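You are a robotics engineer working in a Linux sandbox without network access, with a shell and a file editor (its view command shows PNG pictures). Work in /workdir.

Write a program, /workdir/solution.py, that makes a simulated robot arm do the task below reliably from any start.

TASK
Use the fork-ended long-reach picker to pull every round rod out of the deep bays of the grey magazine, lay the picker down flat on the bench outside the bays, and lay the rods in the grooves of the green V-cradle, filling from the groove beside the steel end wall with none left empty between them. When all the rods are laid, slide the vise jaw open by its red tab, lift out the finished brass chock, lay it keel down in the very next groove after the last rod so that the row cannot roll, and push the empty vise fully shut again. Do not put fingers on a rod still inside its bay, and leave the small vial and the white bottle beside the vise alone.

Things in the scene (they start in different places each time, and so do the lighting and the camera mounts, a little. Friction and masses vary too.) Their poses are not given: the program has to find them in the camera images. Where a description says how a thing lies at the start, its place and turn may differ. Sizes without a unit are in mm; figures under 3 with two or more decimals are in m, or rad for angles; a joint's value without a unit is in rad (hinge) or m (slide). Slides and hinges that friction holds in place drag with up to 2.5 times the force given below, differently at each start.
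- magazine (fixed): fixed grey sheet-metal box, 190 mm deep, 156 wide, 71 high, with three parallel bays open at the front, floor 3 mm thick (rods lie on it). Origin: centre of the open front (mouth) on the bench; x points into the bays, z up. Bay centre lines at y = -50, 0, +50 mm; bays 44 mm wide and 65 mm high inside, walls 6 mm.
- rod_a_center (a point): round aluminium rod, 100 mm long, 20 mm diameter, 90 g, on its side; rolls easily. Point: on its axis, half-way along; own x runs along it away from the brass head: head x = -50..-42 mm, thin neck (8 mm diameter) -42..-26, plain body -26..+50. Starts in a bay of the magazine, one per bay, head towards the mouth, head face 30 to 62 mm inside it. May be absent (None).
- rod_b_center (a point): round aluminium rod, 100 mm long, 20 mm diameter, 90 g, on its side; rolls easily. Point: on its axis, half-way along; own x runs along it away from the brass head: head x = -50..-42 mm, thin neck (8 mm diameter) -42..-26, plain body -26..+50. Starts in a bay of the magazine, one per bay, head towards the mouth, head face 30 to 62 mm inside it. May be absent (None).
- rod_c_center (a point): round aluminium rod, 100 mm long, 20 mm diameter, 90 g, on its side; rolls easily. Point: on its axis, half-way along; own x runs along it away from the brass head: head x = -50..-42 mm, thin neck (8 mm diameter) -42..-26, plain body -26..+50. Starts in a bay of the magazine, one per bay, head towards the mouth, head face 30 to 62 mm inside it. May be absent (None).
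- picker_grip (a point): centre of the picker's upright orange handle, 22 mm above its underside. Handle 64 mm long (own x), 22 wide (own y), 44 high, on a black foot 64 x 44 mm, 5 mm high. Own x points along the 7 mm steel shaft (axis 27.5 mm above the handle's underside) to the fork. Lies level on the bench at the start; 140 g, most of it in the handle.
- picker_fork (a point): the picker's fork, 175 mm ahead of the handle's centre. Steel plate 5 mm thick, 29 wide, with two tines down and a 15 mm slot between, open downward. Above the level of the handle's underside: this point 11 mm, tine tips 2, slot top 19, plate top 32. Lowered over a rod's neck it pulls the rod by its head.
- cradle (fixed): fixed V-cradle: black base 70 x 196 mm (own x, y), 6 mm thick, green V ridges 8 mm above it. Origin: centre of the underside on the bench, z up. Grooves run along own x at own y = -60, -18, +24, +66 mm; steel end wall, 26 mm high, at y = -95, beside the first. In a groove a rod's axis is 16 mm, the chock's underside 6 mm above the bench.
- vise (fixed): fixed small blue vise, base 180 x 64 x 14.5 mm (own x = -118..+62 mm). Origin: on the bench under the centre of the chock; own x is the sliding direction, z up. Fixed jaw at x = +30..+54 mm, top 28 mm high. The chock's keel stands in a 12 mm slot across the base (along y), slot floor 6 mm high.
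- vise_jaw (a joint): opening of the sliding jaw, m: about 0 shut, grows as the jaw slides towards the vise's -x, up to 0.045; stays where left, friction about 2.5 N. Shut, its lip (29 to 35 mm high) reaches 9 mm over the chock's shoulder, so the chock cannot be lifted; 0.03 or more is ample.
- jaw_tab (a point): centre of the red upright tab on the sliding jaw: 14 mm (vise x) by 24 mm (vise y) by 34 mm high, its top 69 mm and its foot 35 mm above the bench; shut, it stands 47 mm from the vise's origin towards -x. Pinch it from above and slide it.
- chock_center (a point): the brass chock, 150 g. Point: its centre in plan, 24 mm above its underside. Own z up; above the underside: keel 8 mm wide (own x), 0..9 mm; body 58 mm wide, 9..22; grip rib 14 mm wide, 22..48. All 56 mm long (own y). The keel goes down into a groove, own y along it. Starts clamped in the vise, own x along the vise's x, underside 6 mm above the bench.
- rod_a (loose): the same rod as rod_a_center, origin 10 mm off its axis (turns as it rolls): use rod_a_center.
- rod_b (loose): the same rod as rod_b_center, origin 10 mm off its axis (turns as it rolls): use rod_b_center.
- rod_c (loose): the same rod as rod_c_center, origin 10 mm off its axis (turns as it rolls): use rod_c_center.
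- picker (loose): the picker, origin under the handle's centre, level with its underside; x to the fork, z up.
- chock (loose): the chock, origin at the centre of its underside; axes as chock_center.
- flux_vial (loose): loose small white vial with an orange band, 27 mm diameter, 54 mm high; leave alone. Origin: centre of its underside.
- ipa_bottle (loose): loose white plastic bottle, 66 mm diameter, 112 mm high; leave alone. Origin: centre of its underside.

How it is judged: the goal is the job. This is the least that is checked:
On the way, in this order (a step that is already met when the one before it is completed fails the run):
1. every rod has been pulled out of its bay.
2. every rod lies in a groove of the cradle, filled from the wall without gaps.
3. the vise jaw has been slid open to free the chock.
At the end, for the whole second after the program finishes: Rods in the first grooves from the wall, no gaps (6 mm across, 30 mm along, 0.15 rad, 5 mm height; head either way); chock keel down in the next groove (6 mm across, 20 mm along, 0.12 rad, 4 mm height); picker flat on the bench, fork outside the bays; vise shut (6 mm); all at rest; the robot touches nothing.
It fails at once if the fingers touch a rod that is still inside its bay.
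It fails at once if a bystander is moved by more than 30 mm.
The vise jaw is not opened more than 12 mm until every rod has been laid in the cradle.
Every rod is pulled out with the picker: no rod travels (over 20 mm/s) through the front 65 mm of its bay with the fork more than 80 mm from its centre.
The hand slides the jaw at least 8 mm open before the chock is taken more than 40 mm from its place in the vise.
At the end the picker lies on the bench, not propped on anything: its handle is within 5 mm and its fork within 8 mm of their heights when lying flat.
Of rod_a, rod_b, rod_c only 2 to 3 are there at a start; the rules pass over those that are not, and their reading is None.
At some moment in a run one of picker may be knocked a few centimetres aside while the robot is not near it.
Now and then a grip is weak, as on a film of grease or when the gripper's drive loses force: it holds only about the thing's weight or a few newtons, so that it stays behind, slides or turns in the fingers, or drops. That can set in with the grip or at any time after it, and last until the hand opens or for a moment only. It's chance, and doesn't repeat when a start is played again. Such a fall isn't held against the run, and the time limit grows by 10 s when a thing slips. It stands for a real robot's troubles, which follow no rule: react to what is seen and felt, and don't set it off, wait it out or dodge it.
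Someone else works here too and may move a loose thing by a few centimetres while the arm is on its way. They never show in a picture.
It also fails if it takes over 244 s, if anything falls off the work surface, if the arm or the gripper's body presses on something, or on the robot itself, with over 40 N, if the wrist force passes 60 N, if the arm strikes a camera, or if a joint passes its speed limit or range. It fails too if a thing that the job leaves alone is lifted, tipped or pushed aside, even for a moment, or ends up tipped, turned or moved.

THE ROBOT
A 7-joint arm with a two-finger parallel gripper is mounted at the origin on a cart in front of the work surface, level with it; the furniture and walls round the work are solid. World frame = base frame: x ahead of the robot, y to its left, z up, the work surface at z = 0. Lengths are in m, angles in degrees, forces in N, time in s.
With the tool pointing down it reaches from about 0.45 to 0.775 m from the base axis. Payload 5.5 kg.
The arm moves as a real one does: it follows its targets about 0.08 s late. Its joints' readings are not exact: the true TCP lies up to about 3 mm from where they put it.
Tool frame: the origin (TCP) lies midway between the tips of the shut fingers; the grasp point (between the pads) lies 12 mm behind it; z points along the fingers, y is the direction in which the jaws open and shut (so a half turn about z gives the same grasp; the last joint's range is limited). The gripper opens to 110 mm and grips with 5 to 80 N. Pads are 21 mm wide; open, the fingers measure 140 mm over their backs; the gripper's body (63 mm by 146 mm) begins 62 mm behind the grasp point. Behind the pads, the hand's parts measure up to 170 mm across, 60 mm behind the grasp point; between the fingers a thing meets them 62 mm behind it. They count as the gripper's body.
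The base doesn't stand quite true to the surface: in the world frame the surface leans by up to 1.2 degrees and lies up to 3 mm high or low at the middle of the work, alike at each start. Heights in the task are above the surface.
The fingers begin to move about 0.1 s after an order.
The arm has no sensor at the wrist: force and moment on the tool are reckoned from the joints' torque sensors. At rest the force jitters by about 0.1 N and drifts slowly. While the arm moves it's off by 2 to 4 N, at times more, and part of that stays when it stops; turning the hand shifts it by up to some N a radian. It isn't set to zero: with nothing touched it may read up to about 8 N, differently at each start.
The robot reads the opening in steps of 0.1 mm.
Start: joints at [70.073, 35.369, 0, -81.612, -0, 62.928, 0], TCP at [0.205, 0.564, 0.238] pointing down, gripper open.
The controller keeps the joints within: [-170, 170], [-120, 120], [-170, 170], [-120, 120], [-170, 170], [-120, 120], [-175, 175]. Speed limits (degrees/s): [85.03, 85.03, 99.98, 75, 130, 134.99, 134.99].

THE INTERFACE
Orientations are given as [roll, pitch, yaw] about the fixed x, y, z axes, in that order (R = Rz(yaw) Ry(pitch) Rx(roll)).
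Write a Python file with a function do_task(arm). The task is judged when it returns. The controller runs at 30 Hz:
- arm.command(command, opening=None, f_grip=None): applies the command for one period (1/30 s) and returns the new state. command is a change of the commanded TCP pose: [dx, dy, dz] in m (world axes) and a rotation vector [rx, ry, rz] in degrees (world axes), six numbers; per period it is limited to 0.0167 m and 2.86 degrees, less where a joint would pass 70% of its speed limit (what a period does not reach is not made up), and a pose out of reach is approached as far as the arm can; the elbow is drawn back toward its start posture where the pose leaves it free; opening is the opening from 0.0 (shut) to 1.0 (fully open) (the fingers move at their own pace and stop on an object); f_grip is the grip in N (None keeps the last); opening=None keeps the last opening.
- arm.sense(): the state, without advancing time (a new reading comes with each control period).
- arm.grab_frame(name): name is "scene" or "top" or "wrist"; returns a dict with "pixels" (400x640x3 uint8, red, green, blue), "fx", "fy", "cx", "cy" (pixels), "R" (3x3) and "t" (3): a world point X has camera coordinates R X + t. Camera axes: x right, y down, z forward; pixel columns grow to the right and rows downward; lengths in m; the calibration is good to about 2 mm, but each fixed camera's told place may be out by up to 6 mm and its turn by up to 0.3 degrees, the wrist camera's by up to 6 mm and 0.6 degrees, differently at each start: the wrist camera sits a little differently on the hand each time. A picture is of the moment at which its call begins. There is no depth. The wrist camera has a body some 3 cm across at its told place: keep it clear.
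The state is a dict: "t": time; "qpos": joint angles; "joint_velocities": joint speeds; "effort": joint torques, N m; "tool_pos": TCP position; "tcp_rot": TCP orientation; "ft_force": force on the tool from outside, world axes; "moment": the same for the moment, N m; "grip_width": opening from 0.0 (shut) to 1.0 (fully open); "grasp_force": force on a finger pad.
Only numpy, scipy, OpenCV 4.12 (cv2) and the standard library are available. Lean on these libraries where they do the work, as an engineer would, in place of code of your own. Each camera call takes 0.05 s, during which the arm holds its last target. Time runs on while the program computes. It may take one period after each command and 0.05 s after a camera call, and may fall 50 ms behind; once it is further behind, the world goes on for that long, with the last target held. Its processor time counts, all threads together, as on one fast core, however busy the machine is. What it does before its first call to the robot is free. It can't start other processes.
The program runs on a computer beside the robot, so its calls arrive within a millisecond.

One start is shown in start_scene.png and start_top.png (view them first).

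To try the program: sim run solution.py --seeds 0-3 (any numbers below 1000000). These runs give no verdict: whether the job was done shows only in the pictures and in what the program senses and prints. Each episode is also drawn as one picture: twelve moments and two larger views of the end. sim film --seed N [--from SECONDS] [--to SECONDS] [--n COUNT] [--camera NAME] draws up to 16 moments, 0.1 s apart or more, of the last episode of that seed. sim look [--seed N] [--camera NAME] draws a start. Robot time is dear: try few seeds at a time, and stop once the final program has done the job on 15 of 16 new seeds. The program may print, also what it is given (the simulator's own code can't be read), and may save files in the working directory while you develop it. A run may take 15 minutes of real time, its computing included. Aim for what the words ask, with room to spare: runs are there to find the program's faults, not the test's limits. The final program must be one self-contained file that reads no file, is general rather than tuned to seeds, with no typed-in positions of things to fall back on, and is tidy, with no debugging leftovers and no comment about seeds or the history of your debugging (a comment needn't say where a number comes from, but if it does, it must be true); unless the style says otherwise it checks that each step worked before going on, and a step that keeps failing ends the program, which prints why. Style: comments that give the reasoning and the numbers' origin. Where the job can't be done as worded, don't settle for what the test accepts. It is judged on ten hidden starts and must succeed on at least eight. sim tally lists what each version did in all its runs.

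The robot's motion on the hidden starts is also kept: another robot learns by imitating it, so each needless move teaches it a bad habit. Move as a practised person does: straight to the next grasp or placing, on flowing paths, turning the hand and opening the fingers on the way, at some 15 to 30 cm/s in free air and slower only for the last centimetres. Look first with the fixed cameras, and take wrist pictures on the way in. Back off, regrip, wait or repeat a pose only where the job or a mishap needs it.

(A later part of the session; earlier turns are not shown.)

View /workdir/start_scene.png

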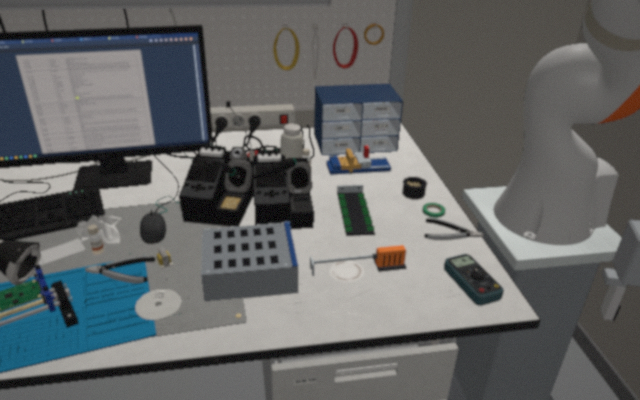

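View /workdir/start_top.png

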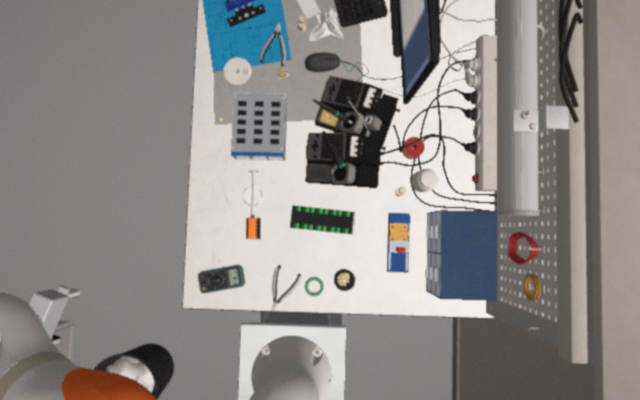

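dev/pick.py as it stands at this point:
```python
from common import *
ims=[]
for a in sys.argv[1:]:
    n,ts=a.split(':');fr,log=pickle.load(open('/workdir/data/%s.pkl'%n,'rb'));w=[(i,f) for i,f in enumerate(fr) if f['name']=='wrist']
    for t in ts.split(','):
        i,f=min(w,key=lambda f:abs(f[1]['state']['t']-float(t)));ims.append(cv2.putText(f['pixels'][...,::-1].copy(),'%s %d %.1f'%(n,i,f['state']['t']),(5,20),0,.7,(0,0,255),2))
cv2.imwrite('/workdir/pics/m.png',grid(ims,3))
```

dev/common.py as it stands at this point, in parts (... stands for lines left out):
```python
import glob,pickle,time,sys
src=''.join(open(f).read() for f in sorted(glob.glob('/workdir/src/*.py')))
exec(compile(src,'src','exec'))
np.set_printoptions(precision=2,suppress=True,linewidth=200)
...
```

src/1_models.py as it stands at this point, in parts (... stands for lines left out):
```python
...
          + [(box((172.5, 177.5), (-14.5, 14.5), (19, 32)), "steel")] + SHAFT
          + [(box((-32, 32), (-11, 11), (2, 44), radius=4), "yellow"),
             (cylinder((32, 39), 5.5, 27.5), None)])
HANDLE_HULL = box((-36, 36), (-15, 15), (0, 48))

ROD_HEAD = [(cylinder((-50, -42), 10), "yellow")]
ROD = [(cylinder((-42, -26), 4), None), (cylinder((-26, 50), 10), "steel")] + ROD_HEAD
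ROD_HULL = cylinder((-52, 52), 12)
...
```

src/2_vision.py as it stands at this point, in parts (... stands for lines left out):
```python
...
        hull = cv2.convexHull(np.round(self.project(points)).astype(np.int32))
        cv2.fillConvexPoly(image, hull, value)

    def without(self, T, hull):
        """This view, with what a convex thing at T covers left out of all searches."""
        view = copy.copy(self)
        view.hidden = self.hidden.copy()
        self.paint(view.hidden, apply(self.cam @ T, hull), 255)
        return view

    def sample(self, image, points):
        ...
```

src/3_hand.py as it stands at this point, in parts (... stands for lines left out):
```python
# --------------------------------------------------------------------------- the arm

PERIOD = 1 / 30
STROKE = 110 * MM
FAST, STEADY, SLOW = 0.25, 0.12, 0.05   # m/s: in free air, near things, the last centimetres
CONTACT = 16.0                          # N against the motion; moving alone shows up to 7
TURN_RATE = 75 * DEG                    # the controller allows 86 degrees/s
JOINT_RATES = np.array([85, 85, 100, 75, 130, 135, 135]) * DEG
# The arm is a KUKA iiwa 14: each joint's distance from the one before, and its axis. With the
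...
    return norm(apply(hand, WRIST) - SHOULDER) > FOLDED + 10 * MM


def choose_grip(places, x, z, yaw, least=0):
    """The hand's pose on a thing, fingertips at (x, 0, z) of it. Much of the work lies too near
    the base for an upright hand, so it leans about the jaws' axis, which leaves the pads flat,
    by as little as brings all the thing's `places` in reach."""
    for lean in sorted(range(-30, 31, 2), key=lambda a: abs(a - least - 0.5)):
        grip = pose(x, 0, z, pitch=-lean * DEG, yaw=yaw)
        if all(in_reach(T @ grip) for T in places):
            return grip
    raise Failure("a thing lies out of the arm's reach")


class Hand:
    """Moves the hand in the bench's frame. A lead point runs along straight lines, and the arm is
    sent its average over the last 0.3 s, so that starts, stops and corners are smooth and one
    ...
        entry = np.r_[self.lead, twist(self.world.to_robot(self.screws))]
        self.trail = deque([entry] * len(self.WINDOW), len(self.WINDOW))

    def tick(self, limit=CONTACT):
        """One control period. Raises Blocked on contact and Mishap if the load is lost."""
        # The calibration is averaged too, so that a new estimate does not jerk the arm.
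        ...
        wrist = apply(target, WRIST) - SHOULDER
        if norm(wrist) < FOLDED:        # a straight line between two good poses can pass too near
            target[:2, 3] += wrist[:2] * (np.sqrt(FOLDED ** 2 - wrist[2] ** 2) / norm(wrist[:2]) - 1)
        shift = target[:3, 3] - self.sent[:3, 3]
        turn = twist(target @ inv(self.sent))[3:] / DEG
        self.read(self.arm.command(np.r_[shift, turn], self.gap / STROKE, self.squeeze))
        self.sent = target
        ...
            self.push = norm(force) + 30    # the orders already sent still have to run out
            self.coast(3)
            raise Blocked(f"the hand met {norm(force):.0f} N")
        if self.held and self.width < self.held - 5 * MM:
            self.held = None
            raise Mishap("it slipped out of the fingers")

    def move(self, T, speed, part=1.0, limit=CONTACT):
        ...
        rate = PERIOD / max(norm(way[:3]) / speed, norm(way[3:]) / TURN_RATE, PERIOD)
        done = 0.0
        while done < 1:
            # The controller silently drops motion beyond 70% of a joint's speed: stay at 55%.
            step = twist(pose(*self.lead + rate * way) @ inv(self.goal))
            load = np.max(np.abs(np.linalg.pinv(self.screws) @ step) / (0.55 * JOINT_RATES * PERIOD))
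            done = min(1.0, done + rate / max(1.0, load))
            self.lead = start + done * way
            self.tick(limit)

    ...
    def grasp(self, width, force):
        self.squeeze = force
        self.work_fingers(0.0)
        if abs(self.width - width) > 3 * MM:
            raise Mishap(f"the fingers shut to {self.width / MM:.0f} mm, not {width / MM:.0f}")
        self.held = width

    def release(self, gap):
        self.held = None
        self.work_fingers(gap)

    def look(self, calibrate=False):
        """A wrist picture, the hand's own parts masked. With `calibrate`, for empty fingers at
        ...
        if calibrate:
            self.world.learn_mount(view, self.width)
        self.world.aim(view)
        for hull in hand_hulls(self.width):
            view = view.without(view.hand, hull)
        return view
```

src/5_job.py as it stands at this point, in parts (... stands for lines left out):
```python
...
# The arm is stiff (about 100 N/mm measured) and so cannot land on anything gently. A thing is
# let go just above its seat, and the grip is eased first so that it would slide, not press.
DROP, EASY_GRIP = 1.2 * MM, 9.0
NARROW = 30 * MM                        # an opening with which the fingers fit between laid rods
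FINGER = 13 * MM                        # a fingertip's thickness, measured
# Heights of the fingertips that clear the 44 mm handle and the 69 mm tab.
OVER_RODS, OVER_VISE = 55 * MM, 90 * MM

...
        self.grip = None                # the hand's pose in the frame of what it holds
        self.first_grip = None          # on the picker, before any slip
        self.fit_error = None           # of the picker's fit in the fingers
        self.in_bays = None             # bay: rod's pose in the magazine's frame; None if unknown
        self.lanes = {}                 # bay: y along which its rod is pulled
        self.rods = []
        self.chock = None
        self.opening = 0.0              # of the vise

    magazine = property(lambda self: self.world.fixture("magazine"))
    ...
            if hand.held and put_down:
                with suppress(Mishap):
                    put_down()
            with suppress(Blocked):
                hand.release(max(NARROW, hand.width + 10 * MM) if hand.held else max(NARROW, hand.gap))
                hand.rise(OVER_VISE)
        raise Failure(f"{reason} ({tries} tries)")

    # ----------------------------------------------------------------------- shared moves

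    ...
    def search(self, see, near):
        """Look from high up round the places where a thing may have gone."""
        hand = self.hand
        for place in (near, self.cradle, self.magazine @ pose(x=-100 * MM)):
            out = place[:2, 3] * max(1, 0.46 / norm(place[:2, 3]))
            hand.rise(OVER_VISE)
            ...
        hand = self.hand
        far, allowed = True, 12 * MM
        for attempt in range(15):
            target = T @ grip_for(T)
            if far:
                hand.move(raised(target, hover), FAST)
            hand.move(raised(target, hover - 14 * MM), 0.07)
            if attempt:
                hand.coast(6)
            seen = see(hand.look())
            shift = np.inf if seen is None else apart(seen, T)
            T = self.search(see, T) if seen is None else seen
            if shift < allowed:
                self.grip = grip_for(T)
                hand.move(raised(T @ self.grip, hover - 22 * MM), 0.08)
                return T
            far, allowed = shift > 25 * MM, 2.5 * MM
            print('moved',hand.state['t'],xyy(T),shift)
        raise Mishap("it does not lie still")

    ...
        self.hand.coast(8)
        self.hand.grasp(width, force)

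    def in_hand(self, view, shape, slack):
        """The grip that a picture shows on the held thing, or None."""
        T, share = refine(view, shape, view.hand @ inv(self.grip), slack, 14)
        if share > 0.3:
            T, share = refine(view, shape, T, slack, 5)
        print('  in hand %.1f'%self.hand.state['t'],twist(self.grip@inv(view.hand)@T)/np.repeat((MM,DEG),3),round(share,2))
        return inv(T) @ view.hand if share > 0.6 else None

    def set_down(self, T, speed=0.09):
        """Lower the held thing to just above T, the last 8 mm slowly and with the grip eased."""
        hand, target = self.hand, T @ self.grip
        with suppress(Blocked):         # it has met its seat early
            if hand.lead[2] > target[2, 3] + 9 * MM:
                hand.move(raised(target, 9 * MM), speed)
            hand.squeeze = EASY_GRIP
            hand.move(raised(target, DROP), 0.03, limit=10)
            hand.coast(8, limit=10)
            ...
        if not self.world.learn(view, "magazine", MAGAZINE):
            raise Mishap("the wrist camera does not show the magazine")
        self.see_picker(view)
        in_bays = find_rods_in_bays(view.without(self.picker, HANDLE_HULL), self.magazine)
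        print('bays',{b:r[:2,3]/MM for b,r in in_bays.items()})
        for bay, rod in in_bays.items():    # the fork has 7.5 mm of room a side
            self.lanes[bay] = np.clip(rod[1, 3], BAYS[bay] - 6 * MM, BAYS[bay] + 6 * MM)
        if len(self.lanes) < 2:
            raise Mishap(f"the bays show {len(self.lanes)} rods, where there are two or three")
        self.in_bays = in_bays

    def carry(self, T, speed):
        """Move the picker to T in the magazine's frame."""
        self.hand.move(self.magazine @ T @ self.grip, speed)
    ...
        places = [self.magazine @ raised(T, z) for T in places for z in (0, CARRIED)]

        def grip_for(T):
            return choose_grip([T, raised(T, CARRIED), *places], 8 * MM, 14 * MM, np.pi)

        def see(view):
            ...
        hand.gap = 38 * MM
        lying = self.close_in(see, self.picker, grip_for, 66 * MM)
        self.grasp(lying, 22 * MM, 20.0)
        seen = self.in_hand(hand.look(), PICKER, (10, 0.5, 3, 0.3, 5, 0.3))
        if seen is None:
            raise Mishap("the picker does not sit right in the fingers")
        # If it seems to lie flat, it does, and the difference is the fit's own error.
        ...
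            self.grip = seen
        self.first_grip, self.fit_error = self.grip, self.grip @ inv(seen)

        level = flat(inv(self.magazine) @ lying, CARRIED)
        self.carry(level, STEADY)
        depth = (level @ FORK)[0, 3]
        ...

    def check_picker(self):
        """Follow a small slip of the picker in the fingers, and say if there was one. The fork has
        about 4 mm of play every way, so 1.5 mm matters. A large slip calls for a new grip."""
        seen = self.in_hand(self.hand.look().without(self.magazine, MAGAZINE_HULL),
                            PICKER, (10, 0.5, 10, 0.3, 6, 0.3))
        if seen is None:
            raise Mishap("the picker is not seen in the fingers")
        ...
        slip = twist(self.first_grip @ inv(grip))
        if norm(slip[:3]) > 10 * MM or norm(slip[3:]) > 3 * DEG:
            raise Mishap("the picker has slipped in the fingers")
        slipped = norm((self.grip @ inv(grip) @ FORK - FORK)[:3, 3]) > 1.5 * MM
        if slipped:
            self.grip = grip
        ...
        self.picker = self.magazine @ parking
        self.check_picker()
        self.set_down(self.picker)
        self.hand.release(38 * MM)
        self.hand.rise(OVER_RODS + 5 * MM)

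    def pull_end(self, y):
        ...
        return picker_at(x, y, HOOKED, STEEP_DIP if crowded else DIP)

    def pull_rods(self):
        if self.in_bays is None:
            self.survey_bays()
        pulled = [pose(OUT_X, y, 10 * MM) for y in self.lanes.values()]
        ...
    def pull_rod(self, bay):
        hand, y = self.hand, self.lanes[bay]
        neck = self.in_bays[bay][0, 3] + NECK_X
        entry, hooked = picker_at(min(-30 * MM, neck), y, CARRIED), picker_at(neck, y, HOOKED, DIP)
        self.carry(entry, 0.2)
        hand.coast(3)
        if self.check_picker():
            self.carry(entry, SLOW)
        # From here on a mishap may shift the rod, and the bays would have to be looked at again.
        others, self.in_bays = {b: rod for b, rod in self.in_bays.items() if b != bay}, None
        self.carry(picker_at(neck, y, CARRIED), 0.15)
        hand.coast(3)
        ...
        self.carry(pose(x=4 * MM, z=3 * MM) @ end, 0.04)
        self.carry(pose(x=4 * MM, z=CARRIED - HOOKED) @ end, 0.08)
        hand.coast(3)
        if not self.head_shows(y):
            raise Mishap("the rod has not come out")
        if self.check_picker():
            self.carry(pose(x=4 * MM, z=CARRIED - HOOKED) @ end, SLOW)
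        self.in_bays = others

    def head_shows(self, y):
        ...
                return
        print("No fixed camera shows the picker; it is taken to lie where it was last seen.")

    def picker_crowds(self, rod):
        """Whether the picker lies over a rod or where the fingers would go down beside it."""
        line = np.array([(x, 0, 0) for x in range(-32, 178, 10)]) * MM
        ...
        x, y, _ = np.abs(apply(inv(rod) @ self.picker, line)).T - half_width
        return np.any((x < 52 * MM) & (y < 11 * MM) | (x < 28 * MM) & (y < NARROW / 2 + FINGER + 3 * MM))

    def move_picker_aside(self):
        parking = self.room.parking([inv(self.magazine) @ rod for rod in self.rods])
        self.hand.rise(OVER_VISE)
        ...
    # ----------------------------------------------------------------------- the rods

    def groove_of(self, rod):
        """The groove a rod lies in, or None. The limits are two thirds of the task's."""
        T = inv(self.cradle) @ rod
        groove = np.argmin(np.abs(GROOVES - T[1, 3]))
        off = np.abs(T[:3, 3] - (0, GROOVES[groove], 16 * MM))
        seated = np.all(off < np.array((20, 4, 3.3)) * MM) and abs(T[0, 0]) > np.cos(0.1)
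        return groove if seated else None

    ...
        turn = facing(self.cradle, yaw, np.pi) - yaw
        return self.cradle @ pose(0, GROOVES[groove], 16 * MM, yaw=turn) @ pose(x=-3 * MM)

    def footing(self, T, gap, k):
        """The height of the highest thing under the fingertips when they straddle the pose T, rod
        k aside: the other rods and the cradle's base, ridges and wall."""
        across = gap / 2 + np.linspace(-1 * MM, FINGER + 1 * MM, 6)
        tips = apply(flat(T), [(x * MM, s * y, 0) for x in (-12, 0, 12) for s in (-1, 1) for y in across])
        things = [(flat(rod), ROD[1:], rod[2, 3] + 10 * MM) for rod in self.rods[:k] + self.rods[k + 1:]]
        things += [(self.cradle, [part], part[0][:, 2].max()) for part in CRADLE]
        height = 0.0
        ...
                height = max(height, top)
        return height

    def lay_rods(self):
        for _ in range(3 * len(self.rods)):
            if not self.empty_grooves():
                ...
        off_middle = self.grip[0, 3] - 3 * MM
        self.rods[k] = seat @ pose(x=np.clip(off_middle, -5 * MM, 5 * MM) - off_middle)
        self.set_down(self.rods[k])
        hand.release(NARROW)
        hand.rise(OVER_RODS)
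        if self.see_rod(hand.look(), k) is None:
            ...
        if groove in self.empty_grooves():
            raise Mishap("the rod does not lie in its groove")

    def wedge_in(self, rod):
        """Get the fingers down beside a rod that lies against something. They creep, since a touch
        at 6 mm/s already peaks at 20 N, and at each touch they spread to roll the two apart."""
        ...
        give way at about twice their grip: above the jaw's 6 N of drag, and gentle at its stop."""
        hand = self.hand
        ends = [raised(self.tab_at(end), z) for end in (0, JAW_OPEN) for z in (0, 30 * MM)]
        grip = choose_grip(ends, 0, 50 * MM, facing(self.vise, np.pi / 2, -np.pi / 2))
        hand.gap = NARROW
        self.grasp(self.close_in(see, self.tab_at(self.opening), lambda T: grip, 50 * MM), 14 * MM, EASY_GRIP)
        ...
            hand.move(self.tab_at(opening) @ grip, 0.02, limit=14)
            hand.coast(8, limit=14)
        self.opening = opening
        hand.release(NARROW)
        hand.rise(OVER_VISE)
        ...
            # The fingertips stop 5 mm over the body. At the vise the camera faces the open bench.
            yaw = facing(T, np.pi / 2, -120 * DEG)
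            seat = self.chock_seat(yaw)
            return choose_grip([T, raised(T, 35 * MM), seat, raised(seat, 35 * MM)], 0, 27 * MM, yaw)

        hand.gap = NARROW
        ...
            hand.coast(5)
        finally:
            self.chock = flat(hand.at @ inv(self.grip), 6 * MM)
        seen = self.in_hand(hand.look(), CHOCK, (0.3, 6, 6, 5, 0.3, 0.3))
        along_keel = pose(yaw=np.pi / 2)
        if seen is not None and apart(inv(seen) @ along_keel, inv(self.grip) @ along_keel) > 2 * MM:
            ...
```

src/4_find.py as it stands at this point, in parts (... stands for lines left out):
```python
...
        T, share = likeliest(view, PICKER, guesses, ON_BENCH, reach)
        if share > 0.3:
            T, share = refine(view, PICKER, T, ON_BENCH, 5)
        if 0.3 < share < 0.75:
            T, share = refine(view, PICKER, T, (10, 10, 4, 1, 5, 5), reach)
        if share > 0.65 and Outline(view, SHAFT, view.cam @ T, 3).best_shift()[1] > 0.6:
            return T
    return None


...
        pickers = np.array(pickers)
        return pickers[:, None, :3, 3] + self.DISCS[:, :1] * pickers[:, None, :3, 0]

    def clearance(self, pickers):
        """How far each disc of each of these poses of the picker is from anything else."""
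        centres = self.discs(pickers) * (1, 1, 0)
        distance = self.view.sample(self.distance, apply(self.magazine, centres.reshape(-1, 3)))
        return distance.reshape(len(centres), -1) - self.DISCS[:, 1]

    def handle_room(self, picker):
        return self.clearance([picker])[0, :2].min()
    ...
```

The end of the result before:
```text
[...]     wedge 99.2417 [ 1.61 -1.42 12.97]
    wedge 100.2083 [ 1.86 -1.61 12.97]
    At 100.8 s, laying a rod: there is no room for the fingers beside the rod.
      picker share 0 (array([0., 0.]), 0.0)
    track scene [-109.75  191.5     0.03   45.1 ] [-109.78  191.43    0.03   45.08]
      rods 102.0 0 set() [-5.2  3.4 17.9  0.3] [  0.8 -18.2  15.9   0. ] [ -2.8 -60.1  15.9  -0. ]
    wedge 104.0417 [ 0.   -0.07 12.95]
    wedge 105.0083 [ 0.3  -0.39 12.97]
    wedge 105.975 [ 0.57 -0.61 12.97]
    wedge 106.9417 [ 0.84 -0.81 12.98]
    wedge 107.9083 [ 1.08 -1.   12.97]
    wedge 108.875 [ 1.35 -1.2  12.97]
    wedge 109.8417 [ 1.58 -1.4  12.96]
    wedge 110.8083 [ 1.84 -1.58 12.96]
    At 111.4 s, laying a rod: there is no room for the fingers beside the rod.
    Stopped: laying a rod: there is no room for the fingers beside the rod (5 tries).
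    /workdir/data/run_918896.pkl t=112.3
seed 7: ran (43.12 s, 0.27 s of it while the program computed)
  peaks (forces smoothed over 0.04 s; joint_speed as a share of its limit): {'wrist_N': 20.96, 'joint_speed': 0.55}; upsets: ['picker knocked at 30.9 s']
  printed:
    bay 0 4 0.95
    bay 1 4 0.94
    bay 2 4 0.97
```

```bash
cd /workdir/dev; sed -n 135,260p /tmp/o_inj1 | grep -v "in hand" | cut -c1-170;  python3 pick.py k7:12.5,14,15,16 k9:28,29.2
```

View /workdir/pics/m.png

```text
    bay 2 4 0.97
    bays {0: array([ 89.34, -46.71]), 1: array([105.97,   0.35]), 2: array([87.46, 48.48])}
    INJECT picker 2.49 8.56
    head -0.012449622
    At 10.5 s, pulling out the rods: the rod has not come out.
    touched 11.375 [ 1.01 -0.05 28.72]
    bay 0 4 1.0
    bay 1 4 1.0
    bay 2 8 0.44
    bays {0: array([ 89.36, -47.24]), 1: array([105.97,   0.45])}
    moved 15.7083 [409.29 246.08   0.    -5.87] 0.02416507104446431
    head 0.42877394
    head 0.41044432
      picker share 73 (array([ 1, -1]), np.float64(0.9856221402344638))
      rods 28.9 0 set() [-60.5 -47.6  10.    0.1] [-60.8  -0.2  10.   -0.2] [-36.8  50.5  10.    1.8]
    INJECT rod 1.45 31.4
    At 31.8 s, laying a rod: it slipped out of the fingers.
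      picker share 61 (array([ 0, -1]), np.float64(0.03383493716599514))
    track scene [-171.29 -128.21   -0.01  -44.73] [-110. -120.    0.  -40.]
      rods 34.4 1 {0} [ 22.5 -23.3  10.   -1.5] [-60.3  -0.6  10.   -0.1] [-36.9  50.   10.    1.6]
      rods 39.3 1 {0, 2} [ 22.5 -23.3  10.   -1.5] [ -3.5 -60.   16.    0.2] [-37.4  50.3  10.    1.7]
      picker share 0 (array([0., 0.]), 0.0)
    track scene [-171.34 -128.27   -0.02  -44.75] [-171.44 -128.18   -0.02  -44.62]
      rods 41.5 2 {0, 1} [ 22.5 -23.3  10.   -1.5] [ -3.5 -60.   16.    0.2] [-37.   49.3  10.    0.8]
    Stopped: a rod has got back into its bay, where the fingers must not touch it.
    /workdir/data/run_923200.pkl t=41.7
seed 8: stopped at 29.49 s: the force at the wrist passed 60 N (29.49 s, 0.12 s of it while the program computed)
  peaks (forces smoothed over 0.04 s; joint_speed as a share of its limit): {'wrist_N': 74.52, 'joint_speed': 0.55}; upsets: ['picker was moved 16 mm at 2.1 s', 'picker k
  printed:
    bay 0 4 1.0
    bay 1 0 0.0
    bay 2 4 0.79
    bays {0: array([108.61, -50.16]), 2: array([85.13, 47.98])}
    INJECT picker 3.7 9.72
    head 0.1752814
    At 10.4 s, pulling out the rods: the picker has slipped in the fingers.
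    touched 11.3833 [ 1.01 -0.05 27.11]
    bay 0 4 0.69
    bay 1 0 0.0
    bay 2 4 0.75
    bays {0: array([-50.7 , -51.66]), 2: array([85.1 , 48.13])}
    head 0.33491907
    head 0.3616354
      picker share 52 (array([-2,  1]), np.float64(0.5961007750951328))
    track scene [-121.79  129.42   -0.03   40.77] [-130.  110.    0.   40.]
      rods 26.2 0 set() [-60.4 -50.8  10.    0.2] [-59.4  48.   10.   -0.3]
    INJECT rod 1.78 29.08
seed 9: ran (80.76 s, 0.49 s of it while the program computed)
  peaks (forces smoothed over 0.04 s; joint_speed as a share of its limit): {'wrist_N': 17.0, 'joint_speed': 0.58}; upsets: ['picker was moved 22 mm at 2.4 s', 'picker kn
  printed:
    bay 0 4 0.93
    bay 1 4 0.96
    bay 2 4 0.94
    bays {0: array([102.85, -47.18]), 1: array([80.39,  0.85]), 2: array([79.6 , 51.95])}
    INJECT picker 3.42 9.73
    At 10.2 s, pulling out the rods: it slipped out of the fingers.
    bay 0 4 0.27
    bay 1 4 0.92
    bay 2 4 0.91
    bays {1: array([80.64,  0.96]), 2: array([79.64, 52.07])}
    head 0.4282587
    head 0.41955447
      picker share 51 (array([0, 0]), np.float64(1.0))
      rods 26.7 0 set() [-57.2 -48.   10.    1. ] [-59.2  -4.5  10.   -3.8] [-60.3  52.3  10.    0.1]
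    INJECT rod 0.91 28.62
      rods 30.8 0 {1, 2} [ 26.2 -59.8  16.    0.6] [-59.   -4.4  10.   -3.8] [-60.2  52.4  10.    0.1]
    At 30.8 s, laying a rod: the rod does not lie in its groove.
      picker share 9 (array([0, 0]), np.float64(1.0))
    track scene [-129.84  107.41    0.02   40.12] [-129.92  110.04   -0.03   40.05]
      rods 31.8 0 {1, 2} [ 26.7 -59.9  16.    0.7] [-59.   -4.4  10.   -3.8] [-60.2  52.4  10.    0.1]
    wedge 35.1583 [ 0.04 -0.08  4.84]
    wedge 36.125 [0.03 0.02 4.69]
    wedge 37.0917 [0.05 0.03 4.53]
    wedge 38.0583 [0.08 0.03 4.39]
    wedge 39.025 [0.11 0.03 4.25]
    wedge 39.9917 [0.15 0.03 4.12]
    wedge 40.9583 [0.23 0.03 4.01]
    wedge 41.925 [0.25 0.02 3.89]
    At 42.6 s, laying a rod: there is no room for the fingers beside the rod.
      picker share 8 (array([0, 0]), np.float64(0.023761034011841042))
    track scene [-160.19   70.26    0.02   39.54] [-129.84  107.41    0.02   40.12]
      rods 43.8 0 {1, 2} [ 26.3 -60.1  16.    0.8] [-59.   -4.4  10.   -3.8] [-60.2  52.4  10.    0.1]
    wedge 47.1583 [ 0.03 -0.08  4.64]
    wedge 48.125 [0.03 0.22 4.49]
    wedge 49.0917 [0.04 0.23 4.34]
    wedge 50.0583 [0.06 0.24 4.2 ]
    wedge 51.025 [0.1  0.24 4.07]
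```

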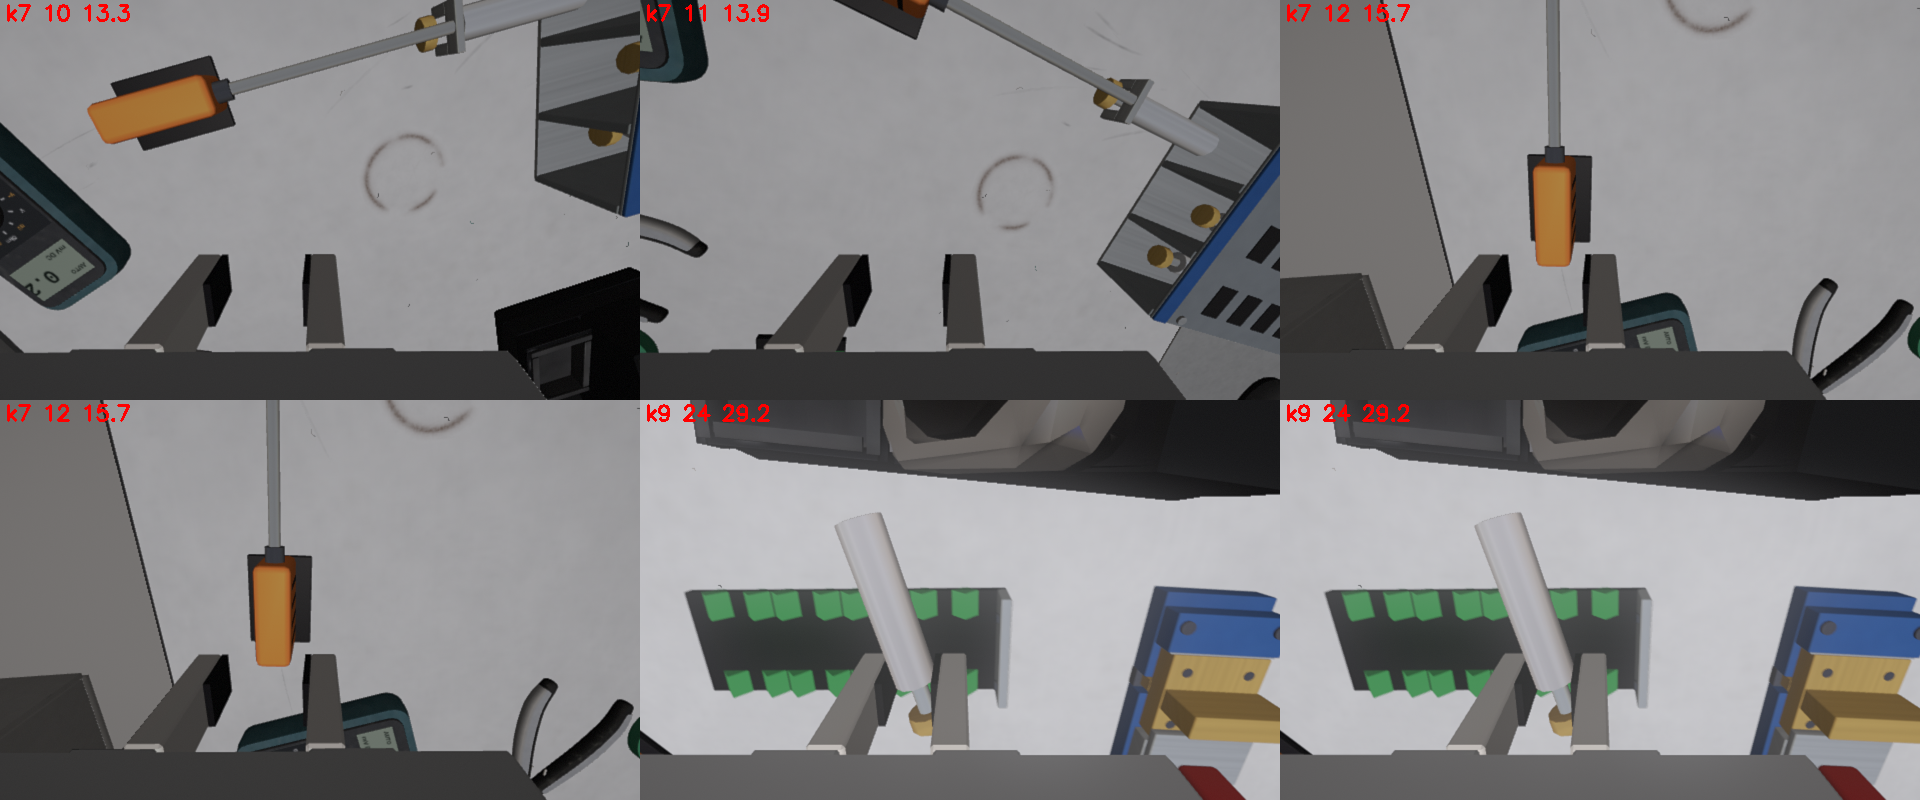

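```bash
cd /workdir; cp -r src src_old; cat > /tmp/ed.py <<'E'
import re
def sub(f,a,b):
    p='/workdir/src/'+f;s=open(p).read();assert s.count(a)==1,(f,s.count(a),a);open(p,'w').write(s.replace(a,b))
def between(f,a,b,new):
    p='/workdir/src/'+f;s=open(p).read();i=s.index(a);j=s.index(b,i);open(p,'w').write(s[:i]+new+s[j:])
E
cat > /tmp/e1.py <<'E'
exec(open('/tmp/ed.py').read())
M,V,H,F,J='1_models.py 2_vision.py 3_hand.py 4_find.py 5_job.py'.split()
sub(M,'''HANDLE_HULL = box((-36, 36), (-15, 15), (0, 48))
''','''HANDLE_HULL = box((-36, 36), (-15, 15), (0, 48))
PICKER_HULLS = [HANDLE_HULL, cylinder((32, 178), 5, 27.5), box((171, 179), (-16, 16), (1, 33))]
''')
sub(V,'''    def without(self, T, hull):
        """This view, with what a convex thing at T covers left out of all searches."""
        view = copy.copy(self)
        view.hidden = self.hidden.copy()
        self.paint(view.hidden, apply(self.cam @ T, hull), 255)
''','''    def without(self, T, *hulls):
        """This view, with what the convex parts of a thing at T cover left out of all searches."""
        view = copy.copy(self)
        view.hidden = self.hidden.copy()
        for hull in hulls:
            self.paint(view.hidden, apply(self.cam @ T, hull), 255)
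''')
sub(H,'''        for hull in hand_hulls(self.width):
            view = view.without(view.hand, hull)
        return view
''','''        return view.without(view.hand, *hand_hulls(self.width))
''')
sub(H,'''    def tick(self, limit=CONTACT):''','''    def joint_load(self, start, end):
        """The largest share of a joint's speed limit that such a step in one period takes."""
        rates = np.linalg.pinv(self.screws) @ twist(end @ inv(start)) / PERIOD
        return np.max(np.abs(rates) / JOINT_RATES)

    def tick(self, limit=CONTACT):''')
sub(H,'''        shift = target[:3, 3] - self.sent[:3, 3]
        turn''','''        # The controller silently drops what passes 16.7 mm a period or 70% of a joint's speed.
        # Only a halt asks for that much, and it is spread over as many periods as it needs.
        step = twist(inv(self.sent) @ target)
        excess = max(norm(step[:3]) / (16 * MM), self.joint_load(self.sent, target) / 0.64)
        if excess > 1:
            target = self.sent @ nudge(step / excess)
        shift = target[:3, 3] - self.sent[:3, 3]
        turn''')
sub(H,'''        if self.held and self.width < self.held - 5 * MM:
            self.held = None
''','''        if self.held and self.width < self.held - 2.5 * MM:
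            self.held, self.gap = None, opening_for(self.held)
            if shift[2] < -0.3 * MM:    # or the empty fingers would come down on what they lost
                self.halt()
''')
sub(H,'''            # The controller silently drops motion beyond 70% of a joint's speed: stay at 55%.
            step = twist(pose(*self.lead + rate * way) @ inv(self.goal))
            load = np.max(np.abs(np.linalg.pinv(self.screws) @ step) / (0.55 * JOINT_RATES * PERIOD))
            done = min(1.0, done + rate / max(1.0, load))
''','''            load = self.joint_load(self.goal, pose(*self.lead + rate * way))
            done = min(1.0, done + rate / max(1.0, load / 0.55))
''')
sub(H,'''abs(self.width - width) > 3 * MM''','''abs(self.width - width) > 2.5 * MM''')
sub(H,'''    def release(self, gap):
        self.held = None
        self.work_fingers(gap)
''','''    def release(self):
        gap, self.held = opening_for(self.held or self.width), None
        self.work_fingers(self.gap or gap)
''')
sub(H,'''class Hand:''','''def opening_for(width):
    """An opening 5 mm or more clear of a thing on each side."""
    return np.clip(width + 10 * MM, NARROW, STROKE)


class Hand:''')
sub(H,'''STROKE = 110 * MM
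''','''STROKE = 110 * MM
NARROW = 30 * MM                        # an opening with which the fingers fit between laid rods
FINGER = 13 * MM                        # a fingertip's thickness, measured
''')
sub(J,'''NARROW = 30 * MM                        # an opening with which the fingers fit between laid rods
FINGER = 13 * MM                        # a fingertip's thickness, measured
''','')
# picker found tilted only if clearly better
sub(F,'''        if 0.3 < share < 0.75:
            T, share = refine(view, PICKER, T, (10, 10, 4, 1, 5, 5), reach)
''','''        if 0.3 < share < 0.75:
            tilted = refine(view, PICKER, T, (10, 10, 4, 1, 5, 5), reach)
            if share <= 0.65 or tilted[1] > share + 0.1:    # the freer fit has to be clearly better
                T, share = tilted
''')
sub(F,'''    def clearance(self, pickers):
        """How far each disc of each of these poses of the picker is from anything else."""
        centres = self.discs(pickers) * (1, 1, 0)
        distance = self.view.sample(self.distance, apply(self.magazine, centres.reshape(-1, 3)))
        return distance.reshape(len(centres), -1) - self.DISCS[:, 1]
''','''    def around(self, points):
        """How far the bench is bare round the spot under each point."""
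        return self.view.sample(self.distance, apply(self.magazine, points * (1, 1, 0)))

    def clearance(self, pickers):
        """How far each disc of each of these poses of the picker is from anything else."""
        distance = self.around(self.discs(pickers).reshape(-1, 3))
        return distance.reshape(len(pickers), -1) - self.DISCS[:, 1]
''')
sub(J,'''        self.rods = []
''','''        self.rods = []
        self.unseen = None              # the rod last handled, until a picture shows where it lies
''')
sub(J,'''            with suppress(Blocked):
                hand.release(max(NARROW, hand.width + 10 * MM) if hand.held else max(NARROW, hand.gap))
                hand.rise(OVER_VISE)
''','''            with suppress(Blocked):
                hand.release()
            with suppress(Blocked):
                hand.rise(OVER_VISE)
''')
sub(J,'(near, self.cradle, self.magazine @ pose(x=-100 * MM))','(near, self.cradle, self.magazine @ pose(x=-100 * MM), self.vise)')
sub(J,'''            target = T @ grip_for(T)
            if far:
                hand.move(raised(target, hover), FAST)
            hand.move(raised(target, hover - 14 * MM), 0.07)
''','''            grip = grip_for(T)
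            if far:
                hand.move(T @ raised(grip, hover), FAST)
            hand.move(T @ raised(grip, hover - 14 * MM), 0.07)
''')
sub(J,'hand.move(raised(T @ self.grip, hover - 22 * MM), 0.08)','hand.move(T @ raised(self.grip, hover - 22 * MM), 0.08)')
sub(J,'''    def in_hand(self, view, shape, slack):
        """The grip that a picture shows on the held thing, or None."""
        T, share = refine(view, shape, view.hand @ inv(self.grip), slack, 14)
''','''    def in_hand(self, view, shape, grip, slack):
        """The grip, somewhere near `grip`, that a picture shows on the held thing, or None."""
        T, share = refine(view, shape, view.hand @ inv(grip), slack, 14)
''')
sub(J,'twist(self.grip@inv(view.hand)@T)','twist(grip@inv(view.hand)@T)')
sub(J,'''find_rods_in_bays(view.without(self.picker, HANDLE_HULL), self.magazine)''','''find_rods_in_bays(view.without(self.picker, *PICKER_HULLS), self.magazine)''')
between(J,'''        for bay, rod in in_bays.items():''','''    def carry(''','''        if len({*in_bays, *self.lanes}) < 2:
            raise Mishap("the bays show fewer than the two or three rods that there are")
        self.note_bays(in_bays)

    def note_bays(self, in_bays):
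        """Keep each rod's neck, and its lane. Inside a bay the fork has 7.5 mm of room a side."""
        self.necks = {}
        for bay, rod in in_bays.items():
            x, y, _ = apply(rod, (NECK_X, 0, 0))
            self.necks[bay] = x
            self.lanes[bay] = np.clip(y, BAYS[bay] - 6 * MM, BAYS[bay] + 6 * MM) if x > -15 * MM else y

''')
sub(J,'''        self.in_bays = None             # bay: rod's pose in the magazine's frame; None if unknown
''','''        self.necks = None               # bay: x of the neck of a rod yet to be pulled; None if unknown
''')
between(J,'''        seen = self.in_hand(hand.look(), PICKER''','''        level = flat(''','''        # It still lies as it was seen, so what the fit makes of it otherwise is the fit's own error.
        seen = self.in_hand(hand.look(), PICKER, self.grip, (10, 2, 3, 1, 0.3, 2))
        if seen is None or apart(inv(seen), inv(self.grip)) > 5 * MM:
            raise Mishap("the picker does not sit right in the fingers")
        self.first_grip, self.fit_error = self.grip, self.grip @ inv(seen)

''')
between(J,'''        about 4 mm of play every way''','''        if seen is None:''','''        about 4 mm of play every way, so 2 mm matters. A large slip calls for a new grip. Between
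        flat pads it can only slide and pitch; with all else held, the fit places the fork to 1 mm."""
        seen = self.in_hand(self.hand.look().without(self.magazine, MAGAZINE_HULL),
                            PICKER, inv(self.fit_error) @ self.grip, (10, 0, 10, 0, 6, 0))
''')
sub(J,'[:3, 3]) > 1.5 * MM','[:3, 3]) > 2 * MM')
sub(J,'''        self.hand.release(38 * MM)
''','''        self.hand.gap = 38 * MM
        self.hand.release()
''')
between(J,'''        if self.in_bays is None:''','''        entry, hooked''','''        if self.necks is None:
            self.survey_bays()
        pulled = [pose(OUT_X, y, 10 * MM) for y in self.lanes.values()]
        self.rods = self.rods or [self.magazine @ T for T in pulled]
        parking = self.room.parking(pulled)
        self.lift_picker([parking] + [T for y in self.lanes.values()
                                      for T in (picker_at(-30 * MM, y, 0), self.pull_end(y))])
        # The bay farthest from the parking place comes first.
        for bay in sorted(self.necks, key=lambda bay: -abs(BAYS[bay] - (parking @ FORK)[1, 3])):
            self.pull_rod(bay)
        self.park_picker(parking)

    def pull_rod(self, bay):
        hand, neck, y = self.hand, self.necks[bay], self.lanes[bay]
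''')
sub(J,'others, self.in_bays = {b: rod for b, rod in self.in_bays.items() if b != bay}, None','others, self.necks = {b: x for b, x in self.necks.items() if b != bay}, None')
sub(J,'self.in_bays = others','self.necks = others')
sub(J,'''        if not self.head_shows(y):
            raise Mishap("the rod has not come out")
        if self.check_picker():
            self.carry(pose(x=4 * MM, z=CARRIED - HOOKED) @ end, SLOW)
''','''        if not self.head_shows(y):
            raise Mishap("the rod has not come out")
        if self.check_picker():
            self.carry(pose(x=4 * MM, z=CARRIED - HOOKED) @ end, SLOW)
''')
sub(J,'''The limits are two thirds of the task's."""
        T = inv(self.cradle) @ rod''','''The limits are well inside the task's."""
        T = inv(self.cradle) @ rod''')
sub(J,'np.array((20, 4, 3.3))','np.array((22, 4, 3.3))')
between(J,'''    def footing(''','''        things = [''','''    def confirm_rod(self):
        """See where the rod last handled lies, be it laid or dropped."""
        def see(view):
            return self.see_rod(view, self.unseen)

        if see(self.hand.look()) is None:
            self.search(see, self.rods[self.unseen])
        self.unseen = None

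    def on_cradle(self, points, margin):
        xy = np.abs(apply(inv(self.cradle), points))[..., :2]
        return np.all(xy < np.array((35, 98)) * MM + margin, axis=-1)

    def footing(self, T, gap, k):
        """The height of the highest thing under the fingertips when they straddle the pose T, rod
        k aside: the other rods and the cradle's base, ridges and wall."""
        across = gap / 2 + np.linspace(-1 * MM, FINGER + 1 * MM, 6)
        tips = apply(flat(T), [(x * MM, s * y, 0) for x in (-12, 0, 12) for s in (-1, 1) for y in across])
''')
between(J,'''    def lay_rods(self):''','''    def wedge_in(''','''    def stance(self, k):
        """How to take rod k: where the fingertips go, in its frame, and how wide they open; None if
        they have no room. They stay 2.5 mm over what is below and reach 6.5 mm under its axis."""
        rod = self.rods[k]

        def depth(T, gap):
            return max(-6.5 * MM, self.footing(rod @ T, gap, k) + 2.5 * MM - rod[2, 3])

        # Across its body, as near the middle as can be. The pads have to pass its widest line.
        for x, gap in itertools.product((0, -8, 8, -15, 15, -22, 22, 29), (NARROW, 24 * MM)):
            T = pose(x=x * MM)
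            if depth(T, gap) < -3 * MM:
                return raised(T, depth(T, gap)), gap
        # Hard by another rod it is taken by its ends, if the hand, 170 mm across, has room so.
        span = apply(rod, [(s * x * MM, 0, 0) for s in (-1, 1) for x in (58, 70, 85)])
        if np.all(self.on_cradle(span, 15 * MM) | (self.room.around(apply(inv(self.magazine), span)) > 0)):
            for y in (0, -5, 5):
                T = pose(y=y * MM, yaw=np.pi / 2)
                if depth(T, STROKE) < 2 * MM:
                    return raised(T, depth(T, STROKE)), STROKE
        return None

    def lay_rods(self):
        for _ in range(3 * len(self.rods)):
            if not self.empty_grooves():
                return
            self.insist("laying a rod", self.lay_rod, self.ground_load)
        raise Failure("the rods do not stay in their grooves")

    def ground_load(self):
        """Lower a rod where it is until it touches, to a groove's height at most."""
        self.set_down(flat(self.hand.goal @ inv(self.grip), 16 * MM), 0.03)

    def lay_rod(self):
        if self.unseen is not None:
            self.confirm_rod()
        hand, empty = self.hand, self.empty_grooves()
        if not empty:                   # a dropped rod has rolled into its groove
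            return
        loose = [k for k, rod in enumerate(self.rods) if self.groove_of(rod) not in range(len(self.rods))]
        # First any that lies askew on the cradle, then the nearest with room for the fingers.
        k = min(loose, key=lambda k: (not self.on_cradle(self.rods[k][:3, 3], 30 * MM), self.stance(k) is None,
                                      norm(self.rods[k][:2, 3] - self.cradle[:2, 3])))

        def grip_for(rod):
            tips, hand.gap = self.stance(k) or (pose(z=-6.5 * MM), 24 * MM)
            yaw = facing(rod, yaw_of(tips), np.pi)
            seat = self.rod_seat(empty[0], yaw)
            grip = choose_grip([rod, raised(rod, 40 * MM), seat, raised(seat, 30 * MM)], tips[:3, 3], yaw)
            return raised(grip, 10.5 * MM * abs((rod @ grip)[2, 0]))    # a leaning pad's low corner

        def see(view):
            picker = Outline(view.without(self.magazine, MAGAZINE_HULL), PICKER, view.cam @ self.picker, 6)
            if len(picker.points) < 30 or picker.best_shift()[1] < 0.7:
                self.track_picker("scene", "top")
            return self.see_rod(view, k)

        lying = self.close_in(see, self.rods[k], grip_for, 52 * MM)
        if self.empty_grooves() != empty:       # one has rolled into or out of a groove meanwhile
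            return hand.rise(OVER_RODS)
        if not is_out(inv(self.magazine) @ lying):
            return self.pull_again(k)
        if self.picker_crowds(lying @ self.grip, lying):
            return self.insist("moving the picker aside", self.move_picker_aside, self.ground_picker)
        self.unseen = k
        if self.stance(k) is None:
            self.wedge_in(lying)
        self.grasp(lying, 100 * MM if hand.gap == STROKE else 20 * MM, 20.0)
        try:
            self.carry_rod(k, empty[0])
        finally:                        # it counts as lying on the bench until it is seen in a groove
            self.rods[k] = flat(hand.at @ inv(self.grip), 10 * MM)
        hand.release()
        hand.rise(OVER_RODS)
        self.confirm_rod()
        if self.groove_of(self.rods[k]) is None:
            raise Mishap("the rod does not lie in its groove")

    def carry_rod(self, k, groove):
        hand, yaw = self.hand, yaw_of(self.grip)
        hand.rise(max(OVER_RODS - 5 * MM, hand.lead[2] + 25 * MM))
        hand.move(raised(self.rod_seat(groove, yaw), 41 * MM) @ self.grip, FAST)
        hand.coast(5)
        view = hand.look()
        seen = self.in_hand(view, ROD, self.grip, (8, 0.3, 3, 0, 6, 0.3))
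        if seen is not None and apart(inv(seen), inv(self.grip)) > 3 * MM:
            self.grip = seen
        for rod in [view.hand @ inv(self.grip)] + self.rods[:k] + self.rods[k + 1:]:
            view = view.without(rod, ROD_HULL)
        self.world.learn(view, "cradle", CRADLE)
        if "cradle" not in self.world.known:
            raise Mishap("the wrist camera does not show the cradle")
        # The fingers have to go down between the two rows of ridges, 19 mm to either side.
        off_middle = self.grip[0, 3] - 3 * MM
        self.set_down(self.rod_seat(groove, yaw) @ pose(x=np.clip(off_middle, -5 * MM, 5 * MM) - off_middle))

    def pull_again(self, k):
        """Fetch the picker for a rod whose tail is still in its bay, where no finger may touch it."""
        rod = inv(self.magazine) @ self.rods[k]
        if rod[0, 0] < np.cos(20 * DEG):
            raise Failure("a rod lies in a bay's mouth so that the picker cannot hook it")
        bay = int(np.argmin(np.abs(BAYS - rod[1, 3])))
        self.note_bays({bay: rod})
        self.rods[k] = self.magazine @ pose(OUT_X, self.lanes[bay], 10 * MM)
        self.hand.rise(OVER_VISE)
        self.insist("pulling out the rods", self.pull_rods, self.ground_picker)

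''')
between(J,'''    def picker_crowds(''','''    def move_picker_aside''','''    def picker_crowds(self, hand, rod):
        """Whether the picker lies over a rod or where the fingers would go down beside it."""
        line = np.array([(x, 0, 0) for x in range(-32, 178, 10)]) * MM
        half_width = np.where(line[:, 0] < 40 * MM, 22, np.where(line[:, 0] > 160 * MM, 15, 4)) * MM

        def within(T, length, width):
            x, y, _ = np.abs(apply(inv(flat(T)) @ self.picker, line)).T - half_width
            return np.any((x < length) & (y < width))

        return within(rod, 52 * MM, 11 * MM) or within(hand, 20 * MM, self.hand.gap / 2 + FINGER + 3 * MM)

''')
sub(H,'''def choose_grip(places, x, z, yaw, least=0):
    """The hand's pose on a thing, fingertips at (x, 0, z) of it.''','''def choose_grip(places, tips, yaw):
    """The hand's pose on a thing, the fingertips at a point of it.''')
sub(H,'abs(a - least - 0.5)','abs(a - 0.5)')
sub(H,'pose(x, 0, z, pitch','pose(*tips, pitch')
sub(J,'*places], 8 * MM, 14 * MM, np.pi)','*places], (8 * MM, 0, 14 * MM), np.pi)')
sub(J,'choose_grip(ends, 0, 50 * MM, ','choose_grip(ends, (0, 0, 50 * MM), ')
sub(J,'35 * MM)], 0, 27 * MM, yaw)','35 * MM)], (0, 0, 27 * MM), yaw)')
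p='/workdir/src/'+J;s=open(p).read();s=s.replace('hand.release(NARROW)','hand.release()').replace('CHOCK, (0.3, 6','CHOCK, self.grip, (0.3, 6');open(p,'w').write(s)
sub(J,'''        self.hand.gap = 38 * MM
        self.hand.release()
''','''        self.hand.release()
''')
sub(H,'''        gap, self.held = opening_for(self.held or self.width), None
        self.work_fingers(self.gap or gap)
''','''        """Open the fingers clear of what they are shut on; open ones stay as they are."""
        width, self.held = self.held or self.width, None
        self.work_fingers(self.gap or opening_for(width))
''')
E
python3 /tmp/e1.py && grep -n "in_bays\|release" src/5_job.py
```

```text
82:                hand.release()
190:        in_bays = find_rods_in_bays(view.without(self.picker, *PICKER_HULLS), self.magazine)
191:        print('bays',{b:r[:2,3]/MM for b,r in in_bays.items()})
192:        if len({*in_bays, *self.lanes}) < 2:
194:        self.note_bays(in_bays)
196:    def note_bays(self, in_bays):
199:        for bay, rod in in_bays.items():
268:        self.hand.release()
509:        hand.release()
590:        hand.release()
661:        hand.release()
```

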